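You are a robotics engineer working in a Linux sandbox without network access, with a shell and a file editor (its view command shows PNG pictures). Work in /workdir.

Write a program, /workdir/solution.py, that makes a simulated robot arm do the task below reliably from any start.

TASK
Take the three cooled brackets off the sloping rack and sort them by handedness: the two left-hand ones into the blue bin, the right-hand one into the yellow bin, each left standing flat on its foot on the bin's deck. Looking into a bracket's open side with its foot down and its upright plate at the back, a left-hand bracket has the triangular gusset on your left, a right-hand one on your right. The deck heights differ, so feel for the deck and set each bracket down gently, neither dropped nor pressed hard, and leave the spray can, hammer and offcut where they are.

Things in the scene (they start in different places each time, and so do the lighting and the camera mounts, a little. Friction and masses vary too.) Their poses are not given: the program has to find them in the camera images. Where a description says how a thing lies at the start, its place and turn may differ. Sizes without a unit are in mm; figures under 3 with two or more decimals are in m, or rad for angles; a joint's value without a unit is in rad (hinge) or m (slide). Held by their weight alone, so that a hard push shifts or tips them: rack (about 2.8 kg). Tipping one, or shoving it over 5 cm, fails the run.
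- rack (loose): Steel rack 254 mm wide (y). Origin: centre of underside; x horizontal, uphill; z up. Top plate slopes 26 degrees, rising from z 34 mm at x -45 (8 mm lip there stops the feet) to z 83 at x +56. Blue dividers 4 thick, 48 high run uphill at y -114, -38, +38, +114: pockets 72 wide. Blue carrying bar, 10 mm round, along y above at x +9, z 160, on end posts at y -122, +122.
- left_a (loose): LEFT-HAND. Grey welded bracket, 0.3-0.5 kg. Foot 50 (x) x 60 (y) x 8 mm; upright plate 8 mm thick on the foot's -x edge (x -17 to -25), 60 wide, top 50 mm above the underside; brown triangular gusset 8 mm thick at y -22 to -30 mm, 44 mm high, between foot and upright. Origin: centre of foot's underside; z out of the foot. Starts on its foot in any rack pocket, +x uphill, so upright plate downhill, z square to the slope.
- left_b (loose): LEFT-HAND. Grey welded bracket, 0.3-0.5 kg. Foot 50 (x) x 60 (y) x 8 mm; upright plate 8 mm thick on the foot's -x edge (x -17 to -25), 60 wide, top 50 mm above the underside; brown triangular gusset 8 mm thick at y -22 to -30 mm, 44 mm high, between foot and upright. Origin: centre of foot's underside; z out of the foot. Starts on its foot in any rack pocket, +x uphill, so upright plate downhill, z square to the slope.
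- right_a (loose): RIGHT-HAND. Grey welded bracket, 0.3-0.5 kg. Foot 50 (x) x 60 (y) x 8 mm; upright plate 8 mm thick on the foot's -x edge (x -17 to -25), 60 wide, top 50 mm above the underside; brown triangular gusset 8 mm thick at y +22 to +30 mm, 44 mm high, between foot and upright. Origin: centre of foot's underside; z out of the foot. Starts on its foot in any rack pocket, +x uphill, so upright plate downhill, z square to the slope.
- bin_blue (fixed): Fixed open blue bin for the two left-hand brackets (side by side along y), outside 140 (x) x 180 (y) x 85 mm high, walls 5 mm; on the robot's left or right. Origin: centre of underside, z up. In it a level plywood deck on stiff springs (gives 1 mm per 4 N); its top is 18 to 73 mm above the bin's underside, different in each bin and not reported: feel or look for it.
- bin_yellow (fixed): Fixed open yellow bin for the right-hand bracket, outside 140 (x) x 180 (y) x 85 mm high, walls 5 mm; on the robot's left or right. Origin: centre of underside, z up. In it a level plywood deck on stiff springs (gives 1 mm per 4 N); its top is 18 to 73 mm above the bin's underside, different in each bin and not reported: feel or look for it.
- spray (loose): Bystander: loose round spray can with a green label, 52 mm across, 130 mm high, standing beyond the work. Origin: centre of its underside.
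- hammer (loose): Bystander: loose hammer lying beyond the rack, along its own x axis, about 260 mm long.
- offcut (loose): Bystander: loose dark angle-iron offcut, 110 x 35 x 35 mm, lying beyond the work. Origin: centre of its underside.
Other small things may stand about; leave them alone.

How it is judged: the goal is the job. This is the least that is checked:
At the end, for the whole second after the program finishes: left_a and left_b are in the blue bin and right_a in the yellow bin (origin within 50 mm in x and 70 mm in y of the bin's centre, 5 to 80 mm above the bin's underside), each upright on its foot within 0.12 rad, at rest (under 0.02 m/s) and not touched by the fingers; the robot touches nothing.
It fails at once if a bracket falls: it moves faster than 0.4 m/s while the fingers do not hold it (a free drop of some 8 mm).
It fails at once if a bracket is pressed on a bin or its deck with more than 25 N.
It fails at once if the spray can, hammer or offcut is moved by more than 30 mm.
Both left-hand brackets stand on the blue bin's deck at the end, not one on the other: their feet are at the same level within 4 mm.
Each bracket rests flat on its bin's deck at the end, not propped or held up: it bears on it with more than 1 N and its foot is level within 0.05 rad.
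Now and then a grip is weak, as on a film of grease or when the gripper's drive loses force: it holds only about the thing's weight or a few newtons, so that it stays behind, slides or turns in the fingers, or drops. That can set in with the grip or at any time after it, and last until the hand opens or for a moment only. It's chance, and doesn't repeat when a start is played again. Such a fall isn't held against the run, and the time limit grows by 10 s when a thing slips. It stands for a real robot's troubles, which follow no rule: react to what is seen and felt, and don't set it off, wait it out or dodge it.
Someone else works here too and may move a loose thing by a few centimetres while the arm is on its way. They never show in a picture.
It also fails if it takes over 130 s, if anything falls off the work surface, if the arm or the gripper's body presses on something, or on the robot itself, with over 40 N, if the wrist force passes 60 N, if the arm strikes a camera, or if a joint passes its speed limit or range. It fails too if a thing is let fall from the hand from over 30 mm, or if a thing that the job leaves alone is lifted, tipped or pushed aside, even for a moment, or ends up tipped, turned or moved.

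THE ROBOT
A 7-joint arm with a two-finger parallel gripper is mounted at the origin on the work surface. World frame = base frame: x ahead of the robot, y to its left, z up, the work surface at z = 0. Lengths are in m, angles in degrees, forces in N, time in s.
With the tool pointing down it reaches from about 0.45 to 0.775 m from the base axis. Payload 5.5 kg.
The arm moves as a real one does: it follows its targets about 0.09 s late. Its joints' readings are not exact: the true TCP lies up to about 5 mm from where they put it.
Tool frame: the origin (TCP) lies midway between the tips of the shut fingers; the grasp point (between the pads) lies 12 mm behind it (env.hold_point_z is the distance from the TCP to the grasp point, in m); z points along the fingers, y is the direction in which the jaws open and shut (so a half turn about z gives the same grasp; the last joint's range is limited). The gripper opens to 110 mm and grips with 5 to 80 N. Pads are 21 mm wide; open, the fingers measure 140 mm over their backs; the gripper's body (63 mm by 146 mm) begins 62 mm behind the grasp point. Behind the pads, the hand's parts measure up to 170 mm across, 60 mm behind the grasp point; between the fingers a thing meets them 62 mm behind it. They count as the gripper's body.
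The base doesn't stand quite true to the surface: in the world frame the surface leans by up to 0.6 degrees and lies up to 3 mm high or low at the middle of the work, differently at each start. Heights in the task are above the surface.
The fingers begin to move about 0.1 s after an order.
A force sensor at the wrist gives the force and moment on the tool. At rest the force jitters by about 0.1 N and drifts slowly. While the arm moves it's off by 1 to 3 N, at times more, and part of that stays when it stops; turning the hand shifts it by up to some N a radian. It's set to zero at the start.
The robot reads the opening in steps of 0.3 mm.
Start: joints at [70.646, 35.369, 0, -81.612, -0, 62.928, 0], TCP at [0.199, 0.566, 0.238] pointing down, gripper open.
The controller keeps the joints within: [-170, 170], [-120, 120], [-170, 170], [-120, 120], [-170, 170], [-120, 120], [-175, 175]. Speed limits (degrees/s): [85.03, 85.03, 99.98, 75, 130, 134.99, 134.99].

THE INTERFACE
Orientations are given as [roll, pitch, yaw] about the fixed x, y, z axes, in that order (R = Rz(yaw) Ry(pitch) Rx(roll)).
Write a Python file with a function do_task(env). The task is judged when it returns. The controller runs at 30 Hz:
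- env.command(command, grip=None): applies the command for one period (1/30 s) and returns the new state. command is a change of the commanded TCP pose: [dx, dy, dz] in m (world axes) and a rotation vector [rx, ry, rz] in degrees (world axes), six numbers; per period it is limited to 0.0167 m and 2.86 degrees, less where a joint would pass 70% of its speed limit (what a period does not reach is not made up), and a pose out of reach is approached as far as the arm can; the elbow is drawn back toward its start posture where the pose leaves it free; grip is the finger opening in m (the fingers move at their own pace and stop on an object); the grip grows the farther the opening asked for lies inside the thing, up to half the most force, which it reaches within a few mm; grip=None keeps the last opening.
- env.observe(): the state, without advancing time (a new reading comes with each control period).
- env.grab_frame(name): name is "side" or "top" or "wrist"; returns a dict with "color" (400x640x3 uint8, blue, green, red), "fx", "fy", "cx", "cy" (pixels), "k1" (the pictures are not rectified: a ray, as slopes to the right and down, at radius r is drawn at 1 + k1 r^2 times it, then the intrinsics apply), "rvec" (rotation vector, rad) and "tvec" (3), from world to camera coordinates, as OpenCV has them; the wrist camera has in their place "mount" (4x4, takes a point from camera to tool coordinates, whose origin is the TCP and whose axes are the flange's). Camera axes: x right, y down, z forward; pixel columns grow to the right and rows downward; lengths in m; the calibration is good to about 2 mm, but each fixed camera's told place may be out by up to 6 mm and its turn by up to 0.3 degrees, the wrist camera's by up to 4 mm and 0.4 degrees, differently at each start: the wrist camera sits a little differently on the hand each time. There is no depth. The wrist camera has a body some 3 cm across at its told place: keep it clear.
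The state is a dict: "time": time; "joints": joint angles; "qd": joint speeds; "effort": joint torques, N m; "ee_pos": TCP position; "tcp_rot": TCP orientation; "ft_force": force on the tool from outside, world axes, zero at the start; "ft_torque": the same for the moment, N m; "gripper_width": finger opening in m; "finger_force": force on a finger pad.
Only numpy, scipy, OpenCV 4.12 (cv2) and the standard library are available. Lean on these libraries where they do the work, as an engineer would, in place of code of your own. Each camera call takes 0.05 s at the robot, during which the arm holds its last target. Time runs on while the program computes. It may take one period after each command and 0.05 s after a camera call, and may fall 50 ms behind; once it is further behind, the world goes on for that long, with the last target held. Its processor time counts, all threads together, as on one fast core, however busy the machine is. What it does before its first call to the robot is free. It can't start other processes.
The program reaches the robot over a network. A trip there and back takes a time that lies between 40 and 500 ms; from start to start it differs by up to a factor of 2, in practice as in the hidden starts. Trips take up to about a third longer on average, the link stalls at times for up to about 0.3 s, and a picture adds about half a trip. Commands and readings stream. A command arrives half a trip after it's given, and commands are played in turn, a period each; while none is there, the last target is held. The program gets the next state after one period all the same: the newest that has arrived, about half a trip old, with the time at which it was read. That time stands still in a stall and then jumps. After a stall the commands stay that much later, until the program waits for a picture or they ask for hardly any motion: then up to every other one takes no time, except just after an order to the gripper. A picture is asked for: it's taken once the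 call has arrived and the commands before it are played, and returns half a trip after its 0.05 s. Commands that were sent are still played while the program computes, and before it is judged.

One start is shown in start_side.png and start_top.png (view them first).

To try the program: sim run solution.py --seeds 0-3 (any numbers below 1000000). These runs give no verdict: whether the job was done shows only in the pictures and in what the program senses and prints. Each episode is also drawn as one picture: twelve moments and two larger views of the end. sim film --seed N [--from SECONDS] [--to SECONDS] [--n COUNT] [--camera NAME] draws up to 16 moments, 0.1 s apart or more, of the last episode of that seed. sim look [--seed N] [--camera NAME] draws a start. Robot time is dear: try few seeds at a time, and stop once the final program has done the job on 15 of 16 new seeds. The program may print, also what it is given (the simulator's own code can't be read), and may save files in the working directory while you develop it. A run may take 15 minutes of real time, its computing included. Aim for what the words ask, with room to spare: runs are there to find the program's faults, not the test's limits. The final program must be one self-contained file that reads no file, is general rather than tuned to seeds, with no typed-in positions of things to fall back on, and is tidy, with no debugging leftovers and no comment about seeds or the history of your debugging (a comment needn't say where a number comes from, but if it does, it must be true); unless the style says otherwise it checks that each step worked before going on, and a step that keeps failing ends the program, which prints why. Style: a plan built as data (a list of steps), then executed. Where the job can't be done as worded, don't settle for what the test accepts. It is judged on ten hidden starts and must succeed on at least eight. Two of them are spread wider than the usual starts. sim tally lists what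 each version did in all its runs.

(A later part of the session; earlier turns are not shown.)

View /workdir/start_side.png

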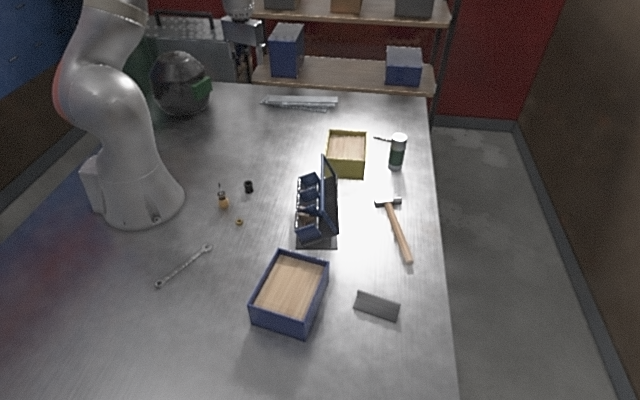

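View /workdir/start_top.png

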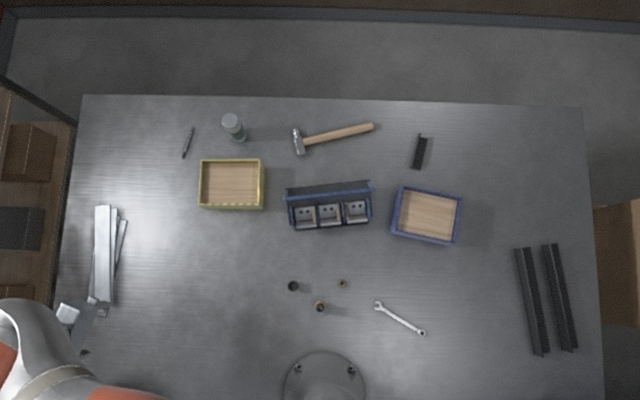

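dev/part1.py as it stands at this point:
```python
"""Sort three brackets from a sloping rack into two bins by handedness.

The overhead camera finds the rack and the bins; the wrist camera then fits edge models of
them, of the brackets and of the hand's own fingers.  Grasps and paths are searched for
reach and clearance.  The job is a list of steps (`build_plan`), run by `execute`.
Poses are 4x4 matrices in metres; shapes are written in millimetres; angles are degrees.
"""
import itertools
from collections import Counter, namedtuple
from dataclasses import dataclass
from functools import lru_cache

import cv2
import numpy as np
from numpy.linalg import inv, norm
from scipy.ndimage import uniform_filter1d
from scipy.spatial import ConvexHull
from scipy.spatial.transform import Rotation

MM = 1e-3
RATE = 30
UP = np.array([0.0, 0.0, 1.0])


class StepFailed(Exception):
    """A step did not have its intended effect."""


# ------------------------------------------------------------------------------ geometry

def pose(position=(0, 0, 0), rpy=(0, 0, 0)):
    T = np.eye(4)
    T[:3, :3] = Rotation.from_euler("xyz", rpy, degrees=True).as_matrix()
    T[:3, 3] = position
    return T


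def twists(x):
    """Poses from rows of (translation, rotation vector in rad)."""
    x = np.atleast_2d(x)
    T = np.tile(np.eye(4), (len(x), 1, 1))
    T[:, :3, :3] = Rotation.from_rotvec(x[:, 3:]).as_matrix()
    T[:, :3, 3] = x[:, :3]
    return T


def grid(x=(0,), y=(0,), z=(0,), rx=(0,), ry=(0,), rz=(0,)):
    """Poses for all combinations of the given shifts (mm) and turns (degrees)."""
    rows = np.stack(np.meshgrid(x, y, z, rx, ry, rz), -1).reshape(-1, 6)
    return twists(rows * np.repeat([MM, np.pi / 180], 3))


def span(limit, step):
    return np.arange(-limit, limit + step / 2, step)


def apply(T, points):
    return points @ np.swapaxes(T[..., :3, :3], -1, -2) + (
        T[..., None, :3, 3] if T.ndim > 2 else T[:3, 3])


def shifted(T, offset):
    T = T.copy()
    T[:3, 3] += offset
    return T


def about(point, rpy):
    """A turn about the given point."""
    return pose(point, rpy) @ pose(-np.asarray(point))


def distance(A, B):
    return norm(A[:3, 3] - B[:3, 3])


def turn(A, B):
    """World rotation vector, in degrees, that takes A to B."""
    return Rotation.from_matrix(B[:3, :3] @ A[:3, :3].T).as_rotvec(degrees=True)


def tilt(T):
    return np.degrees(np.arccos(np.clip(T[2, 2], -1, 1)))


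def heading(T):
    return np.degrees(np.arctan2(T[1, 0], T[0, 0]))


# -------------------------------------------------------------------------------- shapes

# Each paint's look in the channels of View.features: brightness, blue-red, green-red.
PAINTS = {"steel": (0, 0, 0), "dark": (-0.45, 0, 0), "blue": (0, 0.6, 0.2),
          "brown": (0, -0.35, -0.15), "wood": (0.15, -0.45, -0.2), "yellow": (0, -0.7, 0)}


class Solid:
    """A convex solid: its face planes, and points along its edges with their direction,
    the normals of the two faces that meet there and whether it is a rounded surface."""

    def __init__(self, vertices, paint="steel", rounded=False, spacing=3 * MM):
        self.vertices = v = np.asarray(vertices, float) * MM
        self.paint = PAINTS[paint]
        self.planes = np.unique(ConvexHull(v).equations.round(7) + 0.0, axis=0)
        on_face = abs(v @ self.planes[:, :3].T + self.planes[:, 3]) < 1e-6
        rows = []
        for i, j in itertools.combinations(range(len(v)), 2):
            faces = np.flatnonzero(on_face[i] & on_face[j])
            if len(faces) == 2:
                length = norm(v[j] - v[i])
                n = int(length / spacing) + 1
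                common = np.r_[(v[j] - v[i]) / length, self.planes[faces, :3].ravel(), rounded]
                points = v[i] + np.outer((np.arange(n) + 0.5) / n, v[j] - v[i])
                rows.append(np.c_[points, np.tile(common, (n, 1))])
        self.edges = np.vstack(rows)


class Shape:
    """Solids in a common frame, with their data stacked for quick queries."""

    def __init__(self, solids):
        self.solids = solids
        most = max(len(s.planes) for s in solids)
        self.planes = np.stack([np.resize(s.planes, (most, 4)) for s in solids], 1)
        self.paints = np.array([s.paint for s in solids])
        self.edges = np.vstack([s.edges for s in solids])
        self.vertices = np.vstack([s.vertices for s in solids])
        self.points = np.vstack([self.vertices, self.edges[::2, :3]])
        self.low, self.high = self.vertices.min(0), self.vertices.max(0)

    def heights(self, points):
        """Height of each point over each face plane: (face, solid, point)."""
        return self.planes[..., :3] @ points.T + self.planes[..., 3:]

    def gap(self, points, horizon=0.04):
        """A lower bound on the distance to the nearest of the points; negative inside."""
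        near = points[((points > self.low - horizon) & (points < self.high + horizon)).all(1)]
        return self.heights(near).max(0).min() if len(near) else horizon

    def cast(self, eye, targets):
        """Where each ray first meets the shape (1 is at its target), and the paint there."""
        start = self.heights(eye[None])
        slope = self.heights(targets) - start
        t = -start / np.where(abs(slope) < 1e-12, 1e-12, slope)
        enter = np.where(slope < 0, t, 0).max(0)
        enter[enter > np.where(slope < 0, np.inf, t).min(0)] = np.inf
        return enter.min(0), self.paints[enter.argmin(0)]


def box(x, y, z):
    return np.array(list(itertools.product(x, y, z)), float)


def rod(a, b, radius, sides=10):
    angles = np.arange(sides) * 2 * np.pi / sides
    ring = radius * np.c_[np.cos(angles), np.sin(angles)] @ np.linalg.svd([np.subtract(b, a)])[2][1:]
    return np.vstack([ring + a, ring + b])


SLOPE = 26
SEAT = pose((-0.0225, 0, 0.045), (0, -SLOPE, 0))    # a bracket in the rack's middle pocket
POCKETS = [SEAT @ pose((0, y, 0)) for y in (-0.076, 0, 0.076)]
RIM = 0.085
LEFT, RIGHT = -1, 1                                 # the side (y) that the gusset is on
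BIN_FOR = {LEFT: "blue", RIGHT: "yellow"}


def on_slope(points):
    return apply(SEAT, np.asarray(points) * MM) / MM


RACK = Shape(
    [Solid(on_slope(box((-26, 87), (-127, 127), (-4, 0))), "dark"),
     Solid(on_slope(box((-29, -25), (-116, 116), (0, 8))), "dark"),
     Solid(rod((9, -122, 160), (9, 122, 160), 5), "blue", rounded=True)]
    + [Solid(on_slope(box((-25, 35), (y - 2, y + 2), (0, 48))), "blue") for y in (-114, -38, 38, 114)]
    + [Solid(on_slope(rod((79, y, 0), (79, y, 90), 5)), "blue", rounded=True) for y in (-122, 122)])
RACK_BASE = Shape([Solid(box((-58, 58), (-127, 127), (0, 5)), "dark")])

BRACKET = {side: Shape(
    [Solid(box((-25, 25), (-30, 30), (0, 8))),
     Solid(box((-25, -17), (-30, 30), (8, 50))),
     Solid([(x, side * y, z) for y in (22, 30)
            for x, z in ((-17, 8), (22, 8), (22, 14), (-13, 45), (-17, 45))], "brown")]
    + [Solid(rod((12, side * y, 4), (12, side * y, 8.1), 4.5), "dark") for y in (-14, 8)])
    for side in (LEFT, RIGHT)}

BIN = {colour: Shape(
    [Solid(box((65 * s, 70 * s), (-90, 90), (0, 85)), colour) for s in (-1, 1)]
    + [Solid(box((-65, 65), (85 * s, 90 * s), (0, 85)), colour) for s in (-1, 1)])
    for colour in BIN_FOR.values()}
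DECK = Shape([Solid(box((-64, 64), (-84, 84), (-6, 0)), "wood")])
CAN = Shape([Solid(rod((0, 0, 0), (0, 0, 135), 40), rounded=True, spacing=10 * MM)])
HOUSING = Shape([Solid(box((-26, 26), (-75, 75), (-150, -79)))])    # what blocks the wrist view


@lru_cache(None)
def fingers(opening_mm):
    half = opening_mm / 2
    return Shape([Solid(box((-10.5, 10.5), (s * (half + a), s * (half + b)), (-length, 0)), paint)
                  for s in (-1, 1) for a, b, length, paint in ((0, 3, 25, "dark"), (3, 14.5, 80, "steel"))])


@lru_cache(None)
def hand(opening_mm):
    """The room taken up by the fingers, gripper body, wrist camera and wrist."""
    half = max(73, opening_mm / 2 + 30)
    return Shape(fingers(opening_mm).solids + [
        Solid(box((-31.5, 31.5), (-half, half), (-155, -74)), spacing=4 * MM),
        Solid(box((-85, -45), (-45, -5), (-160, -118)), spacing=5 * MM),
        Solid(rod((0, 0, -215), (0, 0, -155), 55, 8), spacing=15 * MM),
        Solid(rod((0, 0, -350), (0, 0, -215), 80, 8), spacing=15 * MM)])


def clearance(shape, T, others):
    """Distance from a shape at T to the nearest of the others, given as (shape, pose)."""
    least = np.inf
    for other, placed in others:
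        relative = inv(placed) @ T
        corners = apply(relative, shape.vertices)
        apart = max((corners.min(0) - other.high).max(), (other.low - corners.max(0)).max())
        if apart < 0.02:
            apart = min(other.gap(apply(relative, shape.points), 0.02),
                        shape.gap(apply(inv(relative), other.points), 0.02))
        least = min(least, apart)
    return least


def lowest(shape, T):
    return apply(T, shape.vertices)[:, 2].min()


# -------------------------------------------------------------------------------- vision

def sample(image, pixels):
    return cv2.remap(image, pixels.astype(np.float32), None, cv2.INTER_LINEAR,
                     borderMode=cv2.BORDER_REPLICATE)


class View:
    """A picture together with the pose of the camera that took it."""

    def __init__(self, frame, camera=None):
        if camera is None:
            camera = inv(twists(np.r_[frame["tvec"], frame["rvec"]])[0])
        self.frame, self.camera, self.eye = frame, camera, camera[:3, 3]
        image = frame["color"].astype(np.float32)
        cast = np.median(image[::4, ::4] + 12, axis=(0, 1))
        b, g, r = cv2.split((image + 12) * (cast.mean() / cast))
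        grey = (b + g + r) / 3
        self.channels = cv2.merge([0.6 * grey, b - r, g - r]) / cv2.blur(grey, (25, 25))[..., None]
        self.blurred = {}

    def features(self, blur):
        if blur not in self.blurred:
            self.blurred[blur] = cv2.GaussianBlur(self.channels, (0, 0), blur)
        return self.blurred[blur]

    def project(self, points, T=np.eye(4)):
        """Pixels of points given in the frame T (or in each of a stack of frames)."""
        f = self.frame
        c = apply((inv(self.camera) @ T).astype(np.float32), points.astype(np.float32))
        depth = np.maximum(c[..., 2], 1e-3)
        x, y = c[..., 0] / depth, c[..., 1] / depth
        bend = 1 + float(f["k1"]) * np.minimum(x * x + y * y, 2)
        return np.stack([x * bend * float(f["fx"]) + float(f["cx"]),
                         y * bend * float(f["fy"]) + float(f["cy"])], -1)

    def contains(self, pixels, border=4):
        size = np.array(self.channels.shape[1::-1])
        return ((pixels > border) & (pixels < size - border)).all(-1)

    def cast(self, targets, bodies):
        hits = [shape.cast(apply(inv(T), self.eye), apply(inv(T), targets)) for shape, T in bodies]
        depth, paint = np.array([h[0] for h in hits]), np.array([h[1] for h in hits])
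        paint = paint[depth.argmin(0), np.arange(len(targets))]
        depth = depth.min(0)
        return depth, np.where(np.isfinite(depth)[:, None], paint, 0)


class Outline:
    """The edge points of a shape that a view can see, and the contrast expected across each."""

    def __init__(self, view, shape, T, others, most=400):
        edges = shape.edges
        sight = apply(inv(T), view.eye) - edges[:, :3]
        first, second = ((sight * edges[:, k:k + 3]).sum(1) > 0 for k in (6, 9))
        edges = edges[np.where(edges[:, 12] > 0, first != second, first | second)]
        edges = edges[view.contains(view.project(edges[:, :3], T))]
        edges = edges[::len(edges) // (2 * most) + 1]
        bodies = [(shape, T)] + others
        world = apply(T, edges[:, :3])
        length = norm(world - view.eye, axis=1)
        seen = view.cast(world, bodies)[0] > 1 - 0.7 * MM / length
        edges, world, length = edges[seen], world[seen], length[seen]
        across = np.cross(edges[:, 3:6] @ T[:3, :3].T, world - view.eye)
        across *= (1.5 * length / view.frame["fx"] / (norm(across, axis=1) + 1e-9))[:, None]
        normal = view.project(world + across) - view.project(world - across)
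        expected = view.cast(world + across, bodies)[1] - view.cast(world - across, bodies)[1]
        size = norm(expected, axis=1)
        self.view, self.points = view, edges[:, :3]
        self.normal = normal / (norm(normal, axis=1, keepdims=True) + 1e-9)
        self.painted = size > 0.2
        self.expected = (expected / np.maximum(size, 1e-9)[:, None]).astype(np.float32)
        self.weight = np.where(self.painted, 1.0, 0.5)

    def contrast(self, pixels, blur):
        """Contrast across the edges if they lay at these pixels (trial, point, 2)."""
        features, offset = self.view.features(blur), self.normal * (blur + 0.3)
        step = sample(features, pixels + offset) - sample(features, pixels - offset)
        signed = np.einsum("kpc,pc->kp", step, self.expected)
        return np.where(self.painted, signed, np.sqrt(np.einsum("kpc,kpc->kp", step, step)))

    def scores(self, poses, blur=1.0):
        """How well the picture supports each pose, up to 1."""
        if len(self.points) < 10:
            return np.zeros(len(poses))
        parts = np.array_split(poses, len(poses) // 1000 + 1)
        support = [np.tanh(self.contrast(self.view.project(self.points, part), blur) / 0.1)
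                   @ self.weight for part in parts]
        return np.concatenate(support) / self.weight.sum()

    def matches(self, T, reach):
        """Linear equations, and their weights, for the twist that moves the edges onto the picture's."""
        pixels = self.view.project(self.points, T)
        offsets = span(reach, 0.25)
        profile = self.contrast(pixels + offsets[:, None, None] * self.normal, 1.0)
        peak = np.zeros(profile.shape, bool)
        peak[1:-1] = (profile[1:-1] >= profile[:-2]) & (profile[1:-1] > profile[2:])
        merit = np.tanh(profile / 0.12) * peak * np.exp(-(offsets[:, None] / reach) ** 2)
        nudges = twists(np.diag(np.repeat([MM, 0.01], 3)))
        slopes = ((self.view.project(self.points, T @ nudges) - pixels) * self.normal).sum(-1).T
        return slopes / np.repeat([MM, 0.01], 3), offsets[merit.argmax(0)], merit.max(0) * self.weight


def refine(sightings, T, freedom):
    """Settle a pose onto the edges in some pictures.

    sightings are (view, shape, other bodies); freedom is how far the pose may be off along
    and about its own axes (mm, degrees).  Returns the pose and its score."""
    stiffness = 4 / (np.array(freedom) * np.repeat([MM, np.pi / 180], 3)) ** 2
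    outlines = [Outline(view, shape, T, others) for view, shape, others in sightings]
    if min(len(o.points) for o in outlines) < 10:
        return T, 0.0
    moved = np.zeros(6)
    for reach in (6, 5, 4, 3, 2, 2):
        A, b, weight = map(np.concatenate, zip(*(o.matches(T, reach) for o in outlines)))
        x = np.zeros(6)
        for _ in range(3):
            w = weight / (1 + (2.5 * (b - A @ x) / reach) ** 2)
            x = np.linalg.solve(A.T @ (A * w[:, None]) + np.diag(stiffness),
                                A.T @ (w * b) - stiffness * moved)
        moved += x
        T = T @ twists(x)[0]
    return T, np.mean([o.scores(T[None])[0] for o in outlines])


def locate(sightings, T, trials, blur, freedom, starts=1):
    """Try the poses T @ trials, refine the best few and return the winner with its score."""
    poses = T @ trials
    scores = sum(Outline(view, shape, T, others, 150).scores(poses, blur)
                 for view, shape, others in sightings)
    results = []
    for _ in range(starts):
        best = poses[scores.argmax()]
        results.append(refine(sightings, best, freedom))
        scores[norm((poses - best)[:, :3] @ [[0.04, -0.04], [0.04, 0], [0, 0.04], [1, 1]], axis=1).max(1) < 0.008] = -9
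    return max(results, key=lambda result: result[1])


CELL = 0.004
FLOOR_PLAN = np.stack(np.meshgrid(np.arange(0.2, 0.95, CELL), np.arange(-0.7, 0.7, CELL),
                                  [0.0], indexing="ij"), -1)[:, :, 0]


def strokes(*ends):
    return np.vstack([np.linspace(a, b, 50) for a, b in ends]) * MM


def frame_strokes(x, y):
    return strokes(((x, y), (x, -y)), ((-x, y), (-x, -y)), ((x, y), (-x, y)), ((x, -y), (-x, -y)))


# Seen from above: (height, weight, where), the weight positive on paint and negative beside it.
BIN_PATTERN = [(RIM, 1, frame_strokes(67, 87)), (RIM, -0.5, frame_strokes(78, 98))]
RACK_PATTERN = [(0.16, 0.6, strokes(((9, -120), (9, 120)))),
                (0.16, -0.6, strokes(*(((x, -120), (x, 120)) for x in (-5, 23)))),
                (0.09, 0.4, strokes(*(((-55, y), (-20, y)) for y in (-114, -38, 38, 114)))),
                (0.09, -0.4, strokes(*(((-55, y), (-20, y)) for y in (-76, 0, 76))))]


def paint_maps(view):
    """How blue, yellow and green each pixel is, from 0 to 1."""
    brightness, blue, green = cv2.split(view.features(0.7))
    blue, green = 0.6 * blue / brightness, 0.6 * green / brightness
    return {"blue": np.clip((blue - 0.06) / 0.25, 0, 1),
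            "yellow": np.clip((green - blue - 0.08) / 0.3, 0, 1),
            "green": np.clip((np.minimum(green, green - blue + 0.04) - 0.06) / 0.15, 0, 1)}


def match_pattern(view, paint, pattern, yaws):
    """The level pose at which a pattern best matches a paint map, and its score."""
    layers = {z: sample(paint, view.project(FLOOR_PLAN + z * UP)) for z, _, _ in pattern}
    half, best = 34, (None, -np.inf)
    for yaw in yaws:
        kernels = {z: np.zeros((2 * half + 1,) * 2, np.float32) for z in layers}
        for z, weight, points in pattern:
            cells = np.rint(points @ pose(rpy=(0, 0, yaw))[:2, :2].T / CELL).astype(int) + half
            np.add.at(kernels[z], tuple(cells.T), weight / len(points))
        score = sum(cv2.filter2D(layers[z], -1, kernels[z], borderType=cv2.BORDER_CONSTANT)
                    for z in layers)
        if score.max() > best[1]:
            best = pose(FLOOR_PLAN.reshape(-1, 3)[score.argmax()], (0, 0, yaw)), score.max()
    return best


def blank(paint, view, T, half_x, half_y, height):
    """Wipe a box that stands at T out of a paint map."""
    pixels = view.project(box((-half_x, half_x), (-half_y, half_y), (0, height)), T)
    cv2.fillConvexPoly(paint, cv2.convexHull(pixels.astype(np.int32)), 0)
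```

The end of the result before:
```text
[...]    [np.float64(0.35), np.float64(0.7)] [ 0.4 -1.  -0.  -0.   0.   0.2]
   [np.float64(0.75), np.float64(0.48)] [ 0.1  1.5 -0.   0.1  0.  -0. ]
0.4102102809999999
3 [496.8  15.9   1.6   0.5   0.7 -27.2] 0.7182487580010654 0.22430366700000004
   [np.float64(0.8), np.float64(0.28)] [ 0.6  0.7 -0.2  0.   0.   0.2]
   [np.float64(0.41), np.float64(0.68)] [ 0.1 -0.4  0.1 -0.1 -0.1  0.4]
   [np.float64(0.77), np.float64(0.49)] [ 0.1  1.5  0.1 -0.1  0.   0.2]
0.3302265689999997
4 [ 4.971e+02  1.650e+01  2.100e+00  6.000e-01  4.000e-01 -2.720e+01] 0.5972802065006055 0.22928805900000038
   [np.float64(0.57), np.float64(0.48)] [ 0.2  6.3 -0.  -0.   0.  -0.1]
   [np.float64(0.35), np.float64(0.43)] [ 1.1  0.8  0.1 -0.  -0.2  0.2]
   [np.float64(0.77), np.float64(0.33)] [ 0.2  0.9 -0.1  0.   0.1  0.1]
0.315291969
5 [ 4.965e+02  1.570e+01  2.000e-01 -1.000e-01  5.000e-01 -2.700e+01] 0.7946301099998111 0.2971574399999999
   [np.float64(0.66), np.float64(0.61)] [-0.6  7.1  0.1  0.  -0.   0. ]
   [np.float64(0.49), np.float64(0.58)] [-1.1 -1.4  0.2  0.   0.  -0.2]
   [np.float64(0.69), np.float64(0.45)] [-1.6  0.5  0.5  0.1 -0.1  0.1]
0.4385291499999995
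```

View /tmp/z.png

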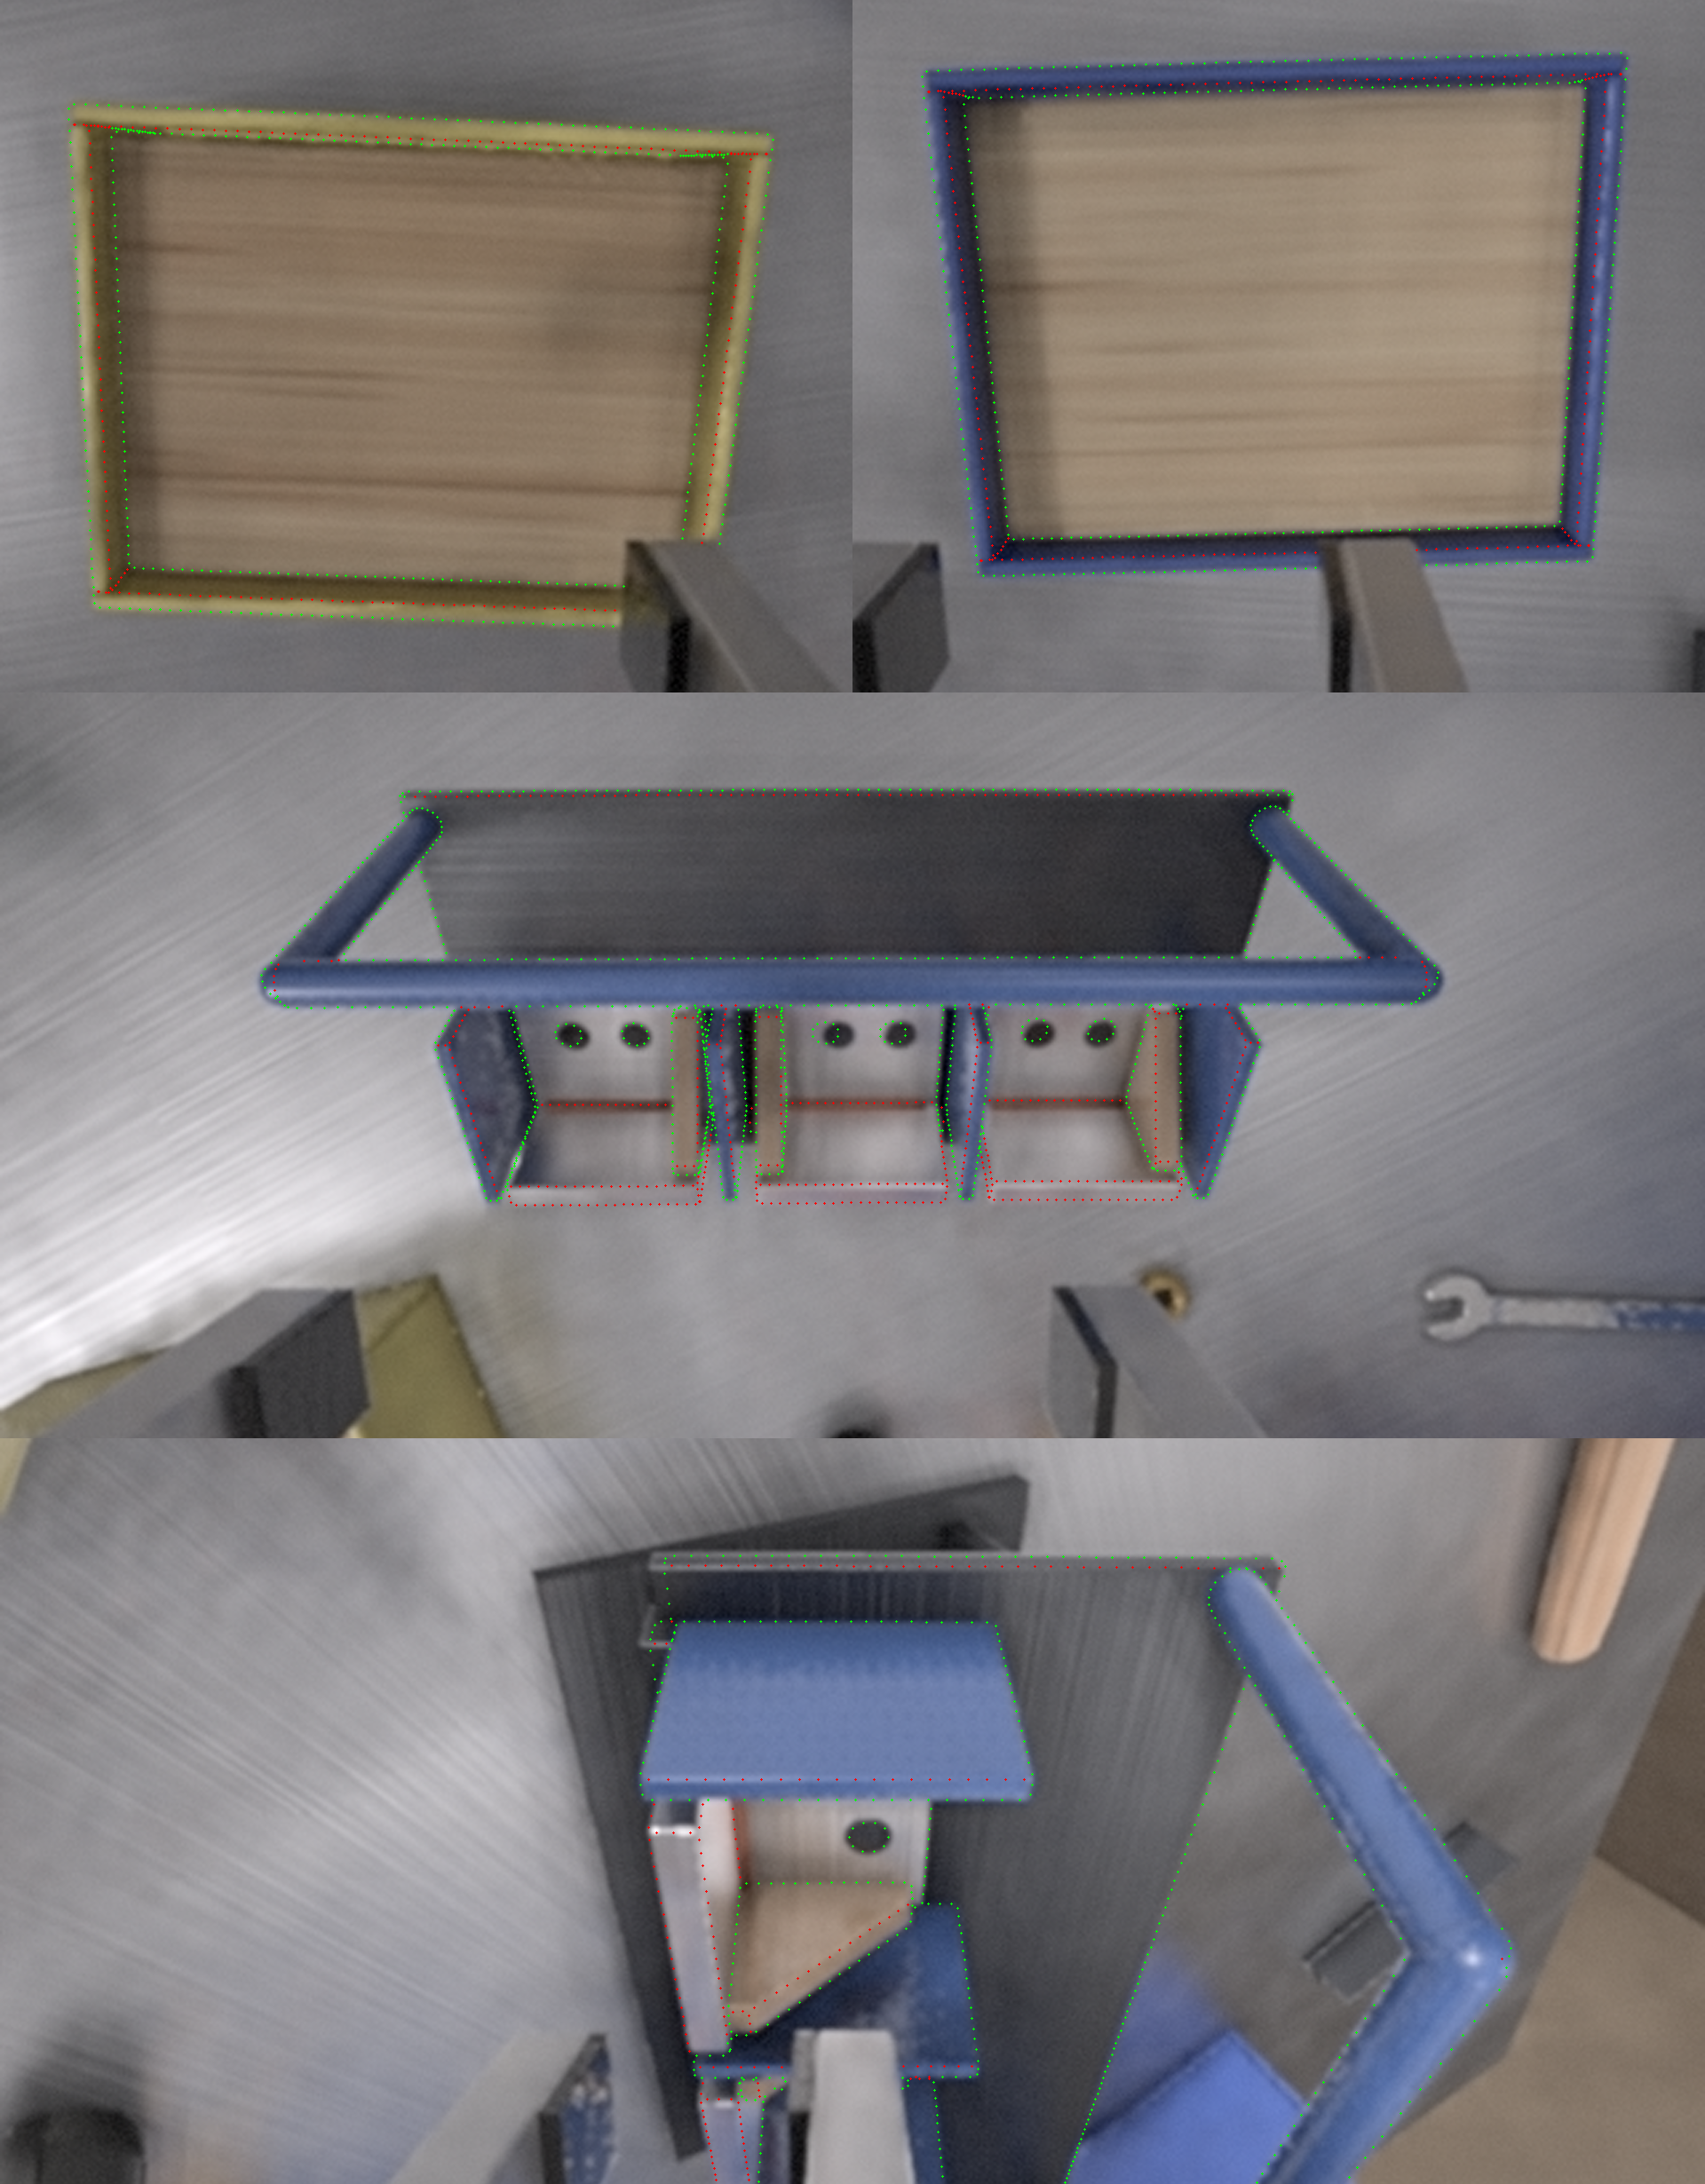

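```bash
cd /workdir/dev && sed -i 's/for y in (-14, 8)/for y in (-16, 6)/; s/box((-26, 87), (-127, 127), (-4, 0))/box((-28, 87), (-127, 127), (-4, 0))/' part1.py && cat > part2.py <<'E'


# ----------------------------------------------------------------------------------- arm

SHOULDER = np.array([0, 0, 0.36])
UPPER_ARM, FOREARM, TOOL = 0.42, 0.40, 0.2835
JOINT_SPEEDS = np.array([85, 85, 75, 130, 135, 135])    # the third joint is left to the controller
JOINT_LOW = np.array([-120, -10, -118.7, -135, 18, -145])
JOINT_HIGH = np.array([120, 100, -25, 135, 108, 145])


def forward(q):
    """Tool poses for rows of joint angles, with the elbow straight above the arm's line."""
    upper = Rotation.from_euler("ZY", q[:, :2], degrees=True)
    fore = upper * Rotation.from_euler("y", -q[:, 2:3], degrees=True)
    tool = fore * Rotation.from_euler("ZYZ", q[:, 3:], degrees=True)
    position = SHOULDER + UPPER_ARM * upper.apply(UP) + FOREARM * fore.apply(UP) + TOOL * tool.apply(UP)
    return twists(np.c_[position, tool.as_rotvec()])


def inverse(poses):
    """The inverse of `forward`."""
    poses = np.reshape(poses, (-1, 4, 4))
    x, y, z = (poses[:, :3, 3] - TOOL * poses[:, :3, 2] - SHOULDER).T
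    bend = np.arccos(np.clip((x * x + y * y + z * z - UPPER_ARM ** 2 - FOREARM ** 2)
                             / (2 * UPPER_ARM * FOREARM), -1, 1))
    swing = np.arctan2(y, x)
    lean = np.arctan2(np.hypot(x, y), z) - np.arctan2(FOREARM * np.sin(bend),
                                                      UPPER_ARM + FOREARM * np.cos(bend))
    w = Rotation.from_euler("ZY", np.c_[swing, lean + bend]).inv().as_matrix() @ poses[:, :3, :3]
    return np.degrees(np.c_[swing, lean, -bend, np.arctan2(w[:, 1, 2], w[:, 0, 2]),
                            np.arccos(np.clip(w[:, 2, 2], -1, 1)), np.arctan2(w[:, 2, 1], -w[:, 2, 0])])


def reachable(poses, spare=0.0):
    q = inverse(poses)
    return ((q > JOINT_LOW + spare) & (q < JOINT_HIGH - spare)).all(1).reshape(np.shape(poses)[:-2])


def interpolate(poses, count):
    """Joint angles along straight joint-space lines through the poses."""
    q = inverse(np.array(poses))
    return np.vstack([np.linspace(a, b, count, endpoint=False) for a, b in zip(q, q[1:])] + [q[-1]])


class Arm:
    """Streams poses to the robot and keeps the newest state."""

    def __init__(self, env):
        self.env = env
        self.state = env.observe()
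        self.target = self.tool
        self.mount_error = np.eye(4)

    @property
    def tool(self):
        return pose(self.state["ee_pos"], self.state["tcp_rot"])

    @property
    def opening(self):
        return self.state["gripper_width"]

    @property
    def force(self):
        return np.array(self.state["ft_force"])

    def step(self, T=None, grip=None):
        T = self.target if T is None else T
        change = np.r_[T[:3, 3] - self.target[:3, 3], turn(self.target, T)]
        self.state, self.target = self.env.command(change, grip=grip), T

    def wait(self, seconds, until=lambda: False, grip=None):
        """Hold still until a condition is met; tells whether it was."""
        for _ in range(round(seconds * RATE)):
            self.step(grip=grip)
            if until():
                return True
        return False

    def settle(self):
        """Hold still until the readings show the arm at rest at its target."""
        self.wait(1.5, lambda: distance(self.tool, self.target) < 0.4 * MM
                  and abs(self.state["qd"]).max() < 0.6)

    def mean_force(self, readings=5):
        total = np.zeros(3)
        for _ in range(readings):
            self.step()
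            total += self.force
        return total / readings

    def move(self, poses, speed=0.35, grip=None, watch=lambda: None):
        """Go smoothly through the poses, calling `watch` at every period."""
        q = interpolate([self.target, *poses], 8)
        path = forward(q)
        turning = Rotation.from_matrix(path[:, :3, :3])
        spent = np.max([abs(np.diff(q, axis=0) / (0.5 * JOINT_SPEEDS)).max(1),
                        norm(np.diff(path[:, :3, 3], axis=0), axis=1) / speed,
                        np.degrees((turning[1:] * turning[:-1].inv()).magnitude()) / 70], axis=0)
        times = np.r_[0, np.cumsum(spent + 1e-6)]
        ticks = np.arange(-5, np.ceil(times[-1] * RATE) + 7) / RATE
        q = np.stack([np.interp(ticks, times, joint) for joint in q.T], 1)
        for _ in range(2):
            q = uniform_filter1d(q, 7, axis=0, mode="nearest")
        for T in forward(q):
            self.step(T, grip)
            watch()

    def look(self):
        """Come to rest and take a wrist picture."""
        self.wait(0.2)
        frame = self.env.grab_frame("wrist")
        self.state = self.env.observe()
        if distance(self.tool, self.target) > MM or norm(turn(self.tool, self.target)) > 0.3:
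            self.target = self.tool     # the controller cut a command short
        return View(frame, self.tool @ self.mount_error @ frame["mount"])

    def in_view(self):
        """The parts of the hand that show in a wrist picture."""
        return [(HOUSING, self.tool), (fingers(round(self.opening / MM)), self.tool)]


# ------------------------------------------------------------------------------ planning

PAD_CENTRE = 0.0125
Grasp = namedtuple("Grasp", "tool thickness opening cost")      # tool: in the bracket's frame
Pick = namedtuple("Pick", "grasp lane")     # lane: tool poses at LANE_HEIGHTS, in the bracket's frame
Place = namedtuple("Place", "where bracket lane")               # lane: tool poses, in the world
LANE_HEIGHTS = np.array([0, 12, 25, 40, 55, 75, 95, 120]) * MM
LOOK_LEVEL = 5                                                  # the lane pose from which to look


def make_grasps(side):
    """Pinches of the upright plate, rolled sideways by various angles."""
    grasps = []
    for roll, y, z, spin in itertools.product(span(55, 5), span(10, 5), (34, 38, 42), (-90, 90)):
        tool = pose((-0.021, y * MM, z * MM), (roll, 0, 0)) @ pose(rpy=(180, 0, spin)) @ pose(PAD_CENTRE * UP)
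        if clearance(hand(28), tool, [(BRACKET[side], np.eye(4))]) > 5 * MM:
            cost = (roll / 25) ** 2 + ((y - 2 * side) / 8) ** 2 + ((z - 34) / 7) ** 2
            grasps.append(Grasp(tool, 8, 28, cost))
    return grasps


def lanes(tool, bracket, seated):
    """Ways for the tool to rise from a bracket, best first.

    Out of the rack they draw back from the carrying bar and swing toward the vertical,
    which keeps the wrist away from the robot's base."""
    if seated:
        back = -pose(rpy=(0, 0, heading(bracket)))[:3, 0]
        options = [(back * mm * MM, swing) for swing in (0, 6, 12, 18) for mm in (18, 10, 26, 2)]
    else:
        options = [(np.zeros(3), 0), (-tool[:3, 2] * (0.04, 0.04, 0) / max(-tool[2, 2], 0.5), 0)]
    progress = np.minimum(LANE_HEIGHTS / 0.04, 1)
    swinging = np.clip((LANE_HEIGHTS - 0.012) / 0.06, 0, 1)
    result = np.tile(tool, (len(options), len(LANE_HEIGHTS), 1, 1))
    for lane, (offset, swing) in zip(result, options):
        turns = Rotation.from_rotvec(np.outer(swinging * swing, bracket[:3, 1]), degrees=True)
        lane[:, :3, :3] = turns.as_matrix() @ tool[:3, :3]
        lane[:, :3, 3] += np.outer(LANE_HEIGHTS, UP) + np.outer(progress, offset)
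    return result


@dataclass(eq=False)
class Bracket:
    name: str
    side: int = LEFT
    pose: np.ndarray = None
    where: str = "unknown"      # or "rack", "table", a bin's colour, "hand"

    @property
    def shape(self):
        return BRACKET[self.side]


class Scene:
    """What is known about the work, and the searches for ways through it."""

    def __init__(self):
        self.rack = None
        self.bins, self.decks = {}, {}
        self.brackets = [Bracket(f"bracket {n + 1}") for n in range(len(POCKETS))]
        self.bystanders = []
        self.free_spots = []
        self.grasps = {side: make_grasps(side) for side in BRACKET}

    def deck(self, colour):
        return self.bins[colour] @ pose(self.decks[colour] * UP)

    def table_height(self, xy):
        nearest = min([self.rack, *self.bins.values()], key=lambda T: norm(T[:2, 3] - xy))
        return nearest[2, 3]

    def bodies(self, *skip):
        """Everything as (shape, pose), but for the given brackets and shapes."""
        bodies = [(RACK, self.rack), (RACK_BASE, self.rack), *self.bystanders]
        bodies += [(BIN[colour], T) for colour, T in self.bins.items()]
        bodies += [(DECK, self.deck(colour)) for colour in self.decks]
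        bodies += [(b.shape, b.pose) for b in self.brackets
                   if b not in skip and b.where not in ("unknown", "hand")]
        return [body for body in bodies if body[0] not in skip]

    def move_rack(self, T):
        for bracket in self.brackets:
            if bracket.where == "rack":
                bracket.pose = T @ inv(self.rack) @ bracket.pose
        self.rack = T

    def hand_fits(self, tool, opening, others, margin):
        floor = self.table_height(tool[:2, 3])
        body = apply(tool, hand(opening).vertices[len(fingers(opening).vertices):])
        return (lowest(fingers(opening), tool) > floor + 3 * MM and body[:, 2].min() > floor + 0.035
                and clearance(hand(opening), tool, others) > margin)

    def lane_is_clear(self, lane, bracket, grasp, others, margin):
        """Whether the hand, open or loaded, can run along a lane."""
        held = lane @ inv(grasp.tool)
        return (all(self.hand_fits(T, grasp.opening, others, margin) for T in lane)
                and all(clearance(bracket.shape, T, others) > need
                        for T, need in zip(held[1:], np.minimum(LANE_HEIGHTS[1:] - 0.055, margin).clip(0))))

    def bin_places(self, bracket):
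        colour = BIN_FOR[bracket.side]
        slots = (-0.042, 0.042) if bracket.side == LEFT else (0, -0.03, 0.03)
        taken = any(b.where == colour for b in self.brackets if b is not bracket)
        slots += (-0.047, 0.047) if taken else ()
        deck = self.deck(colour)
        deck = pose(deck[:3, 3], (0, 0, heading(deck)))
        return [(colour, deck @ pose((0, y, 0), (0, 0, yaw)) @ pose((x, 0, 0)))
                for x in (0.008, 0.022, -0.008) for yaw in (0, 180) for y in slots]

    def table_places(self, bracket, face=np.eye(4)):
        spots = sorted(self.free_spots, key=lambda xy: norm(xy - bracket.pose[:2, 3]))[:8]
        return [("table", pose((*xy, self.table_height(xy)), (0, 0, yaw)) @ face)
                for xy in spots for yaw in (0, 30, -30, 60, -60, 90, -90, 135, -135, 180)]

    def plan_place(self, bracket, grasp, places, margin):
        """The first of the places at which the hand can set the bracket down, if any."""
        others = self.bodies(bracket)
        poses = np.array([T for _, T in places])
        rise = np.linspace(0, 1, 4) * np.maximum(RIM + 0.03 - poses[:, 2, 3:], 0.05)
        columns = np.repeat((poses @ grasp.tool)[:, None], 4, 1)
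        columns[:, :, 2, 3] += rise
        for i in np.flatnonzero(reachable(columns, 0.3).all(1)):
            if (clearance(bracket.shape, shifted(poses[i], 0.012 * UP), others) > margin
                    and all(self.hand_fits(T, grasp.opening, others, margin) for T in columns[i])):
                return Place(places[i][0], poses[i], columns[i])
        return None

    def plan_pick(self, bracket, places, margin):
        """The cheapest way to take a bracket that also lets it be set down at one of the places.

        Where the rack is too near the robot for the hand to stand square to the slope, the
        hand closes a few degrees steeper, which tips the bracket onto its toe."""
        seated = bracket.where == "rack"
        others = self.bodies(bracket)
        grasps = self.grasps[bracket.side]
        tools = np.array([grasp.tool for grasp in grasps])
        options = []
        for tip in (0, 3, 6, 9) if seated else (0,):
            poses = bracket.pose @ about((0.025, 0, 0), (0, tip, 0)) @ tools
            options += [(grasps[i].cost + (tip / 3.5) ** 2, i, poses[i])
                        for i in np.flatnonzero(reachable(poses, 0.3))]
        placements = {}
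        for _, i, tool in sorted(options, key=lambda option: option[0]):
            if placements.get(i, True) is None or not self.hand_fits(tool, grasps[i].opening, others, margin):
                continue
            ways = lanes(tool, bracket.pose, seated)
            ways = ways[reachable(ways, 0.3).all(1)]
            if len(ways) and i not in placements:
                placements[i] = self.plan_place(bracket, grasps[i], places, margin)
            for lane in ways if placements.get(i) else ():
                if (self.lane_is_clear(lane, bracket, grasps[i], others, margin) and
                        clearance(hand(grasps[i].opening), lane[1], [(bracket.shape, bracket.pose)]) > 2 * MM):
                    return Pick(grasps[i], inv(bracket.pose) @ lane), placements[i]
        return None

    def plan_transfer(self, bracket):
        """Straight to the bin if possible, otherwise to the table for a fresh grip."""
        for places in (self.bin_places(bracket), self.table_places(bracket)):
            for margin in (8 * MM, 5 * MM):
                found = places and self.plan_pick(bracket, places, margin)
                if found:
                    return found
        raise StepFailed("no grasp is both within reach and clear of obstacles")

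    def route(self, start, goal, opening, load=None):
        """Waypoints to the goal, as low as keeps the hand and its load (shape, pose in hand) clear."""
        others = self.bodies()

        def room(T):
            carried = clearance(load[0], T @ load[1], others) if load else np.inf
            return min(clearance(hand(opening), T, others), carried)

        need = min(0.015, room(start) - MM, room(goal) - MM)
        for first, second in ((0, 0), (0, 0.04), (0.04, 0), (0.04, 0.08), (0.08, 0.04), (0.1, 0.12)):
            vias = [shifted(T, rise * UP) for T, rise in ((start, first), (goal, second)) if rise]
            if all(reachable(T) for T in vias) and all(
                    room(T) > need for T in forward(interpolate([start, *vias, goal], 14))):
                return [*vias, goal]
        raise StepFailed("no clear route")
E
cat > t5.py <<'E'
exec(open('part1.py').read()+open('part2.py').read())
import time,sys
t=time.process_time(); sc=Scene(); print(time.process_time()-t,len(sc.grasps[1]))
def desc(b,pk,pl):
    g=pk.grasp.tool; G=(g@pose(-PAD_CENTRE*UP))[:3,3]*1e3
    roll=np.degrees(np.arctan2(g[1,2],-g[2,2])); tip=norm(turn(g,pk.lane[0]))
    return f"[r{roll:.0f} t{tip:.0f} y{G[1]:.0f} z{G[2]:.0f} sw{norm(turn(pk.lane[0],pk.lane[-1])):.0f} {pl.where}]"
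for x,y,yaw in [(.66,0,0),(.7,.1,30),(.6,0,0),(.55,0,0),(.52,0,0),(.5,0,0),(.5,.05,-27),(.5,-.1,3),(.48,0,0),(.48,0,20),(.46,.036,-3),(.46,0,0),(.46,.1,12),(.44,0,0),(.44,0,25),(.42,0,0)]:
  for deck in (.018,.05):
    sc.rack=pose((x,y,0),(0,0,yaw)); sc.bins={'blue':pose((.38,.3,0),(0,0,-8)),'yellow':pose((.55,-.35,0))}; sc.decks={'blue':deck,'yellow':deck}
    sc.free_spots=[np.array(p) for p in((.62,.22),(.55,-.2),(.3,-.4))]
    for b,p,s in zip(sc.brackets,POCKETS,(-1,1,-1)): b.pose=sc.rack@p; b.side=s; b.where='rack'
    o=[]
    for b in sc.brackets:
        t=time.process_time()
        try:
            pk,pl=sc.plan_transfer(b); d=desc(b,pk,pl); P=b.pose@pk.lane[-1]; b.where='hand'
            d+=str(len(sc.route(P,pl.lane[-1],8,(b.shape,inv(pk.grasp.tool))))); b.pose=pl.bracket; b.where=pl.where
        except StepFailed as e: d='FAIL '+str(e)[:10]; b.where='unknown'
        o.append(d+' %.1fs'%(time.process_time()-t))
    print(x,y,yaw,deck,*o,flush=True)
E
OMP_NUM_THREADS=1 OPENBLAS_NUM_THREADS=1 python3 t5.py
```

```text
0.70530299 396
0.66 0 0 0.018 [r15 t0 y0 z34 sw0 blue]1 0.1s [r-15 t0 y0 z34 sw0 yellow]3 0.1s [r-15 t0 y0 z34 sw0 blue]1 0.1s
0.66 0 0 0.05 [r15 t0 y0 z34 sw0 blue]1 0.0s [r-15 t0 y0 z34 sw0 yellow]3 0.1s [r-15 t0 y0 z34 sw0 blue]1 0.0s
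0.7 0.1 30 0.018 [r-0 t0 y0 z34 sw0 blue]2 0.1s [r5 t0 y0 z34 sw0 yellow]1 0.1s [r5 t0 y-5 z34 sw0 blue]1 0.1s
0.7 0.1 30 0.05 [r-0 t0 y0 z34 sw0 blue]2 0.1s [r5 t0 y0 z34 sw0 yellow]1 0.1s [r5 t0 y-5 z34 sw0 blue]1 0.1s
0.6 0 0 0.018 [r15 t0 y0 z34 sw0 blue]1 0.1s [r-15 t0 y0 z34 sw0 yellow]3 0.1s [r-15 t0 y0 z34 sw0 blue]1 0.1s
0.6 0 0 0.05 [r15 t0 y0 z34 sw0 blue]1 0.0s [r-15 t0 y0 z34 sw0 yellow]3 0.1s [r-15 t0 y0 z34 sw0 blue]1 0.0s
0.55 0 0 0.018 [r20 t0 y0 z34 sw6 blue]2 0.1s [r30 t3 y-5 z38 sw0 yellow]2 0.5s [r-20 t0 y0 z34 sw6 blue]2 0.1s
0.55 0 0 0.05 [r20 t0 y0 z34 sw6 blue]2 0.1s [r35 t0 y0 z34 sw0 yellow]3 0.1s [r-20 t0 y0 z34 sw6 blue]1 0.0s
0.52 0 0 0.018 [r30 t0 y0 z38 sw6 blue]2 0.1s [r40 t3 y-5 z42 sw6 yellow]2 1.5s [r-30 t0 y5 z42 sw6 blue]1 0.2s
0.52 0 0 0.05 [r30 t0 y0 z38 sw6 blue]2 0.1s [r-40 t3 y-5 z34 sw6 yellow]3 0.1s [r-30 t0 y0 z38 sw6 blue]2 0.1s
0.5 0 0 0.018 [r35 t3 y0 z42 sw0 blue]2 0.2s [r40 t9 y-5 z42 sw12 yellow]2 1.3s [r-30 t6 y5 z42 sw6 blue]1 0.4s
0.5 0 0 0.05 [r35 t0 y0 z38 sw6 blue]2 0.1s [r-45 t6 y-5 z38 sw12 yellow]3 0.3s [r-35 t0 y0 z38 sw6 blue]2 0.1s
0.5 0.05 -27 0.018 [r-30 t0 y0 z38 sw0 blue]2 0.1s [r-15 t0 y0 z34 sw0 yellow]3 0.1s [r-0 t3 y0 z34 sw0 blue]1 0.1s
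0.5 0.05 -27 0.05 [r-30 t0 y0 z38 sw0 blue]1 0.1s [r-15 t0 y0 z34 sw0 yellow]3 0.1s [r-0 t3 y0 z34 sw0 blue]1 0.1s
0.5 -0.1 3 0.018 [r15 t0 y0 z34 sw0 blue]3 0.1s [r25 t3 y-5 z34 sw6 yellow]3 0.2s [r35 t9 y0 z42 sw12 blue]1 1.1s
0.5 -0.1 3 0.05 [r15 t0 y0 z34 sw0 blue]3 0.1s [r30 t0 y0 z38 sw0 yellow]3 0.1s [r40 t3 y5 z34 sw6 blue]2 0.1s
0.48 0 0 0.018 [r40 t0 y0 z42 sw6 blue]2 0.4s [r-50 t6 y-5 z38 sw12 table]2 0.9s [r-35 t6 y5 z42 sw6 blue]1 0.7s
0.48 0 0 0.05 [r40 t0 y5 z34 sw12 blue]2 0.1s FAIL no clear r 0.3s [r-35 t6 y0 z34 sw6 blue]2 0.1s
0.48 0 20 0.018 [r20 t0 y0 z34 sw0 blue]3 0.2s [r30 t0 y-5 z38 sw6 yellow]2 0.2s [r40 t9 y0 z42 sw12 blue]3 0.7s
0.48 0 20 0.05 [r20 t0 y0 z34 sw0 blue]3 0.1s [r30 t0 y0 z38 sw6 yellow]2 0.1s [r45 t0 y5 z42 sw12 blue]3 0.1s
0.46 0.036 -3 0.018 [r50 t9 y5 z38 sw18 table]3 0.7s [r-45 t6 y-5 z38 sw12 table]2 0.9s [r-35 t0 y0 z42 sw6 blue]2 0.2s
0.46 0.036 -3 0.05 [r55 t0 y5 z42 sw12 blue]3 0.3s [r-45 t6 y-5 z38 sw12 yellow]3 0.2s [r-35 t0 y0 z38 sw6 blue]1 0.1s
0.46 0 0 0.018 [r40 t9 y0 z42 sw6 blue]3 1.0s FAIL no grasp i 0.6s [r-40 t6 y5 z42 sw6 table]2 0.7s
0.46 0 0 0.05 [r45 t0 y5 z38 sw6 blue]3 0.1s [r55 t3 y0 z42 sw18 yellow]2 0.2s [r-40 t6 y5 z42 sw6 blue]2 0.3s
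0.46 0.1 12 0.018 [r40 t3 y0 z42 sw6 blue]3 0.7s [r50 t9 y-5 z42 sw12 table]3 0.7s FAIL no grasp i 1.6s
0.46 0.1 12 0.05 [r45 t0 y5 z38 sw6 blue]3 0.2s [r55 t3 y0 z42 sw12 yellow]2 0.3s FAIL no grasp i 1.9s
0.44 0 0 0.018 [r50 t0 y5 z42 sw6 table]3 0.5s FAIL no grasp i 0.2s [r-45 t6 y0 z42 sw12 table]2 0.6s
0.44 0 0 0.05 [r50 t0 y5 z42 sw6 blue]3 0.1s FAIL no grasp i 0.2s [r-45 t6 y0 z42 sw12 blue]2 0.3s
0.44 0 25 0.018 [r20 t0 y0 z34 sw0 blue]3 0.1s [r35 t0 y0 z42 sw6 yellow]2 0.6s [r50 t0 y5 z42 sw18 table]3 0.4s
0.44 0 25 0.05 [r20 t0 y0 z34 sw0 blue]3 0.1s [r35 t0 y0 z34 sw6 yellow]2 0.1s [r50 t0 y5 z42 sw12 blue]3 0.2s
0.42 0 0 0.018 [r50 t6 y5 z38 sw18 table]3 0.4s FAIL no grasp i 0.0s FAIL no grasp i 0.4s
0.42 0 0 0.05 FAIL no clear r 0.1s FAIL no grasp i 0.0s FAIL no grasp i 0.6s
```

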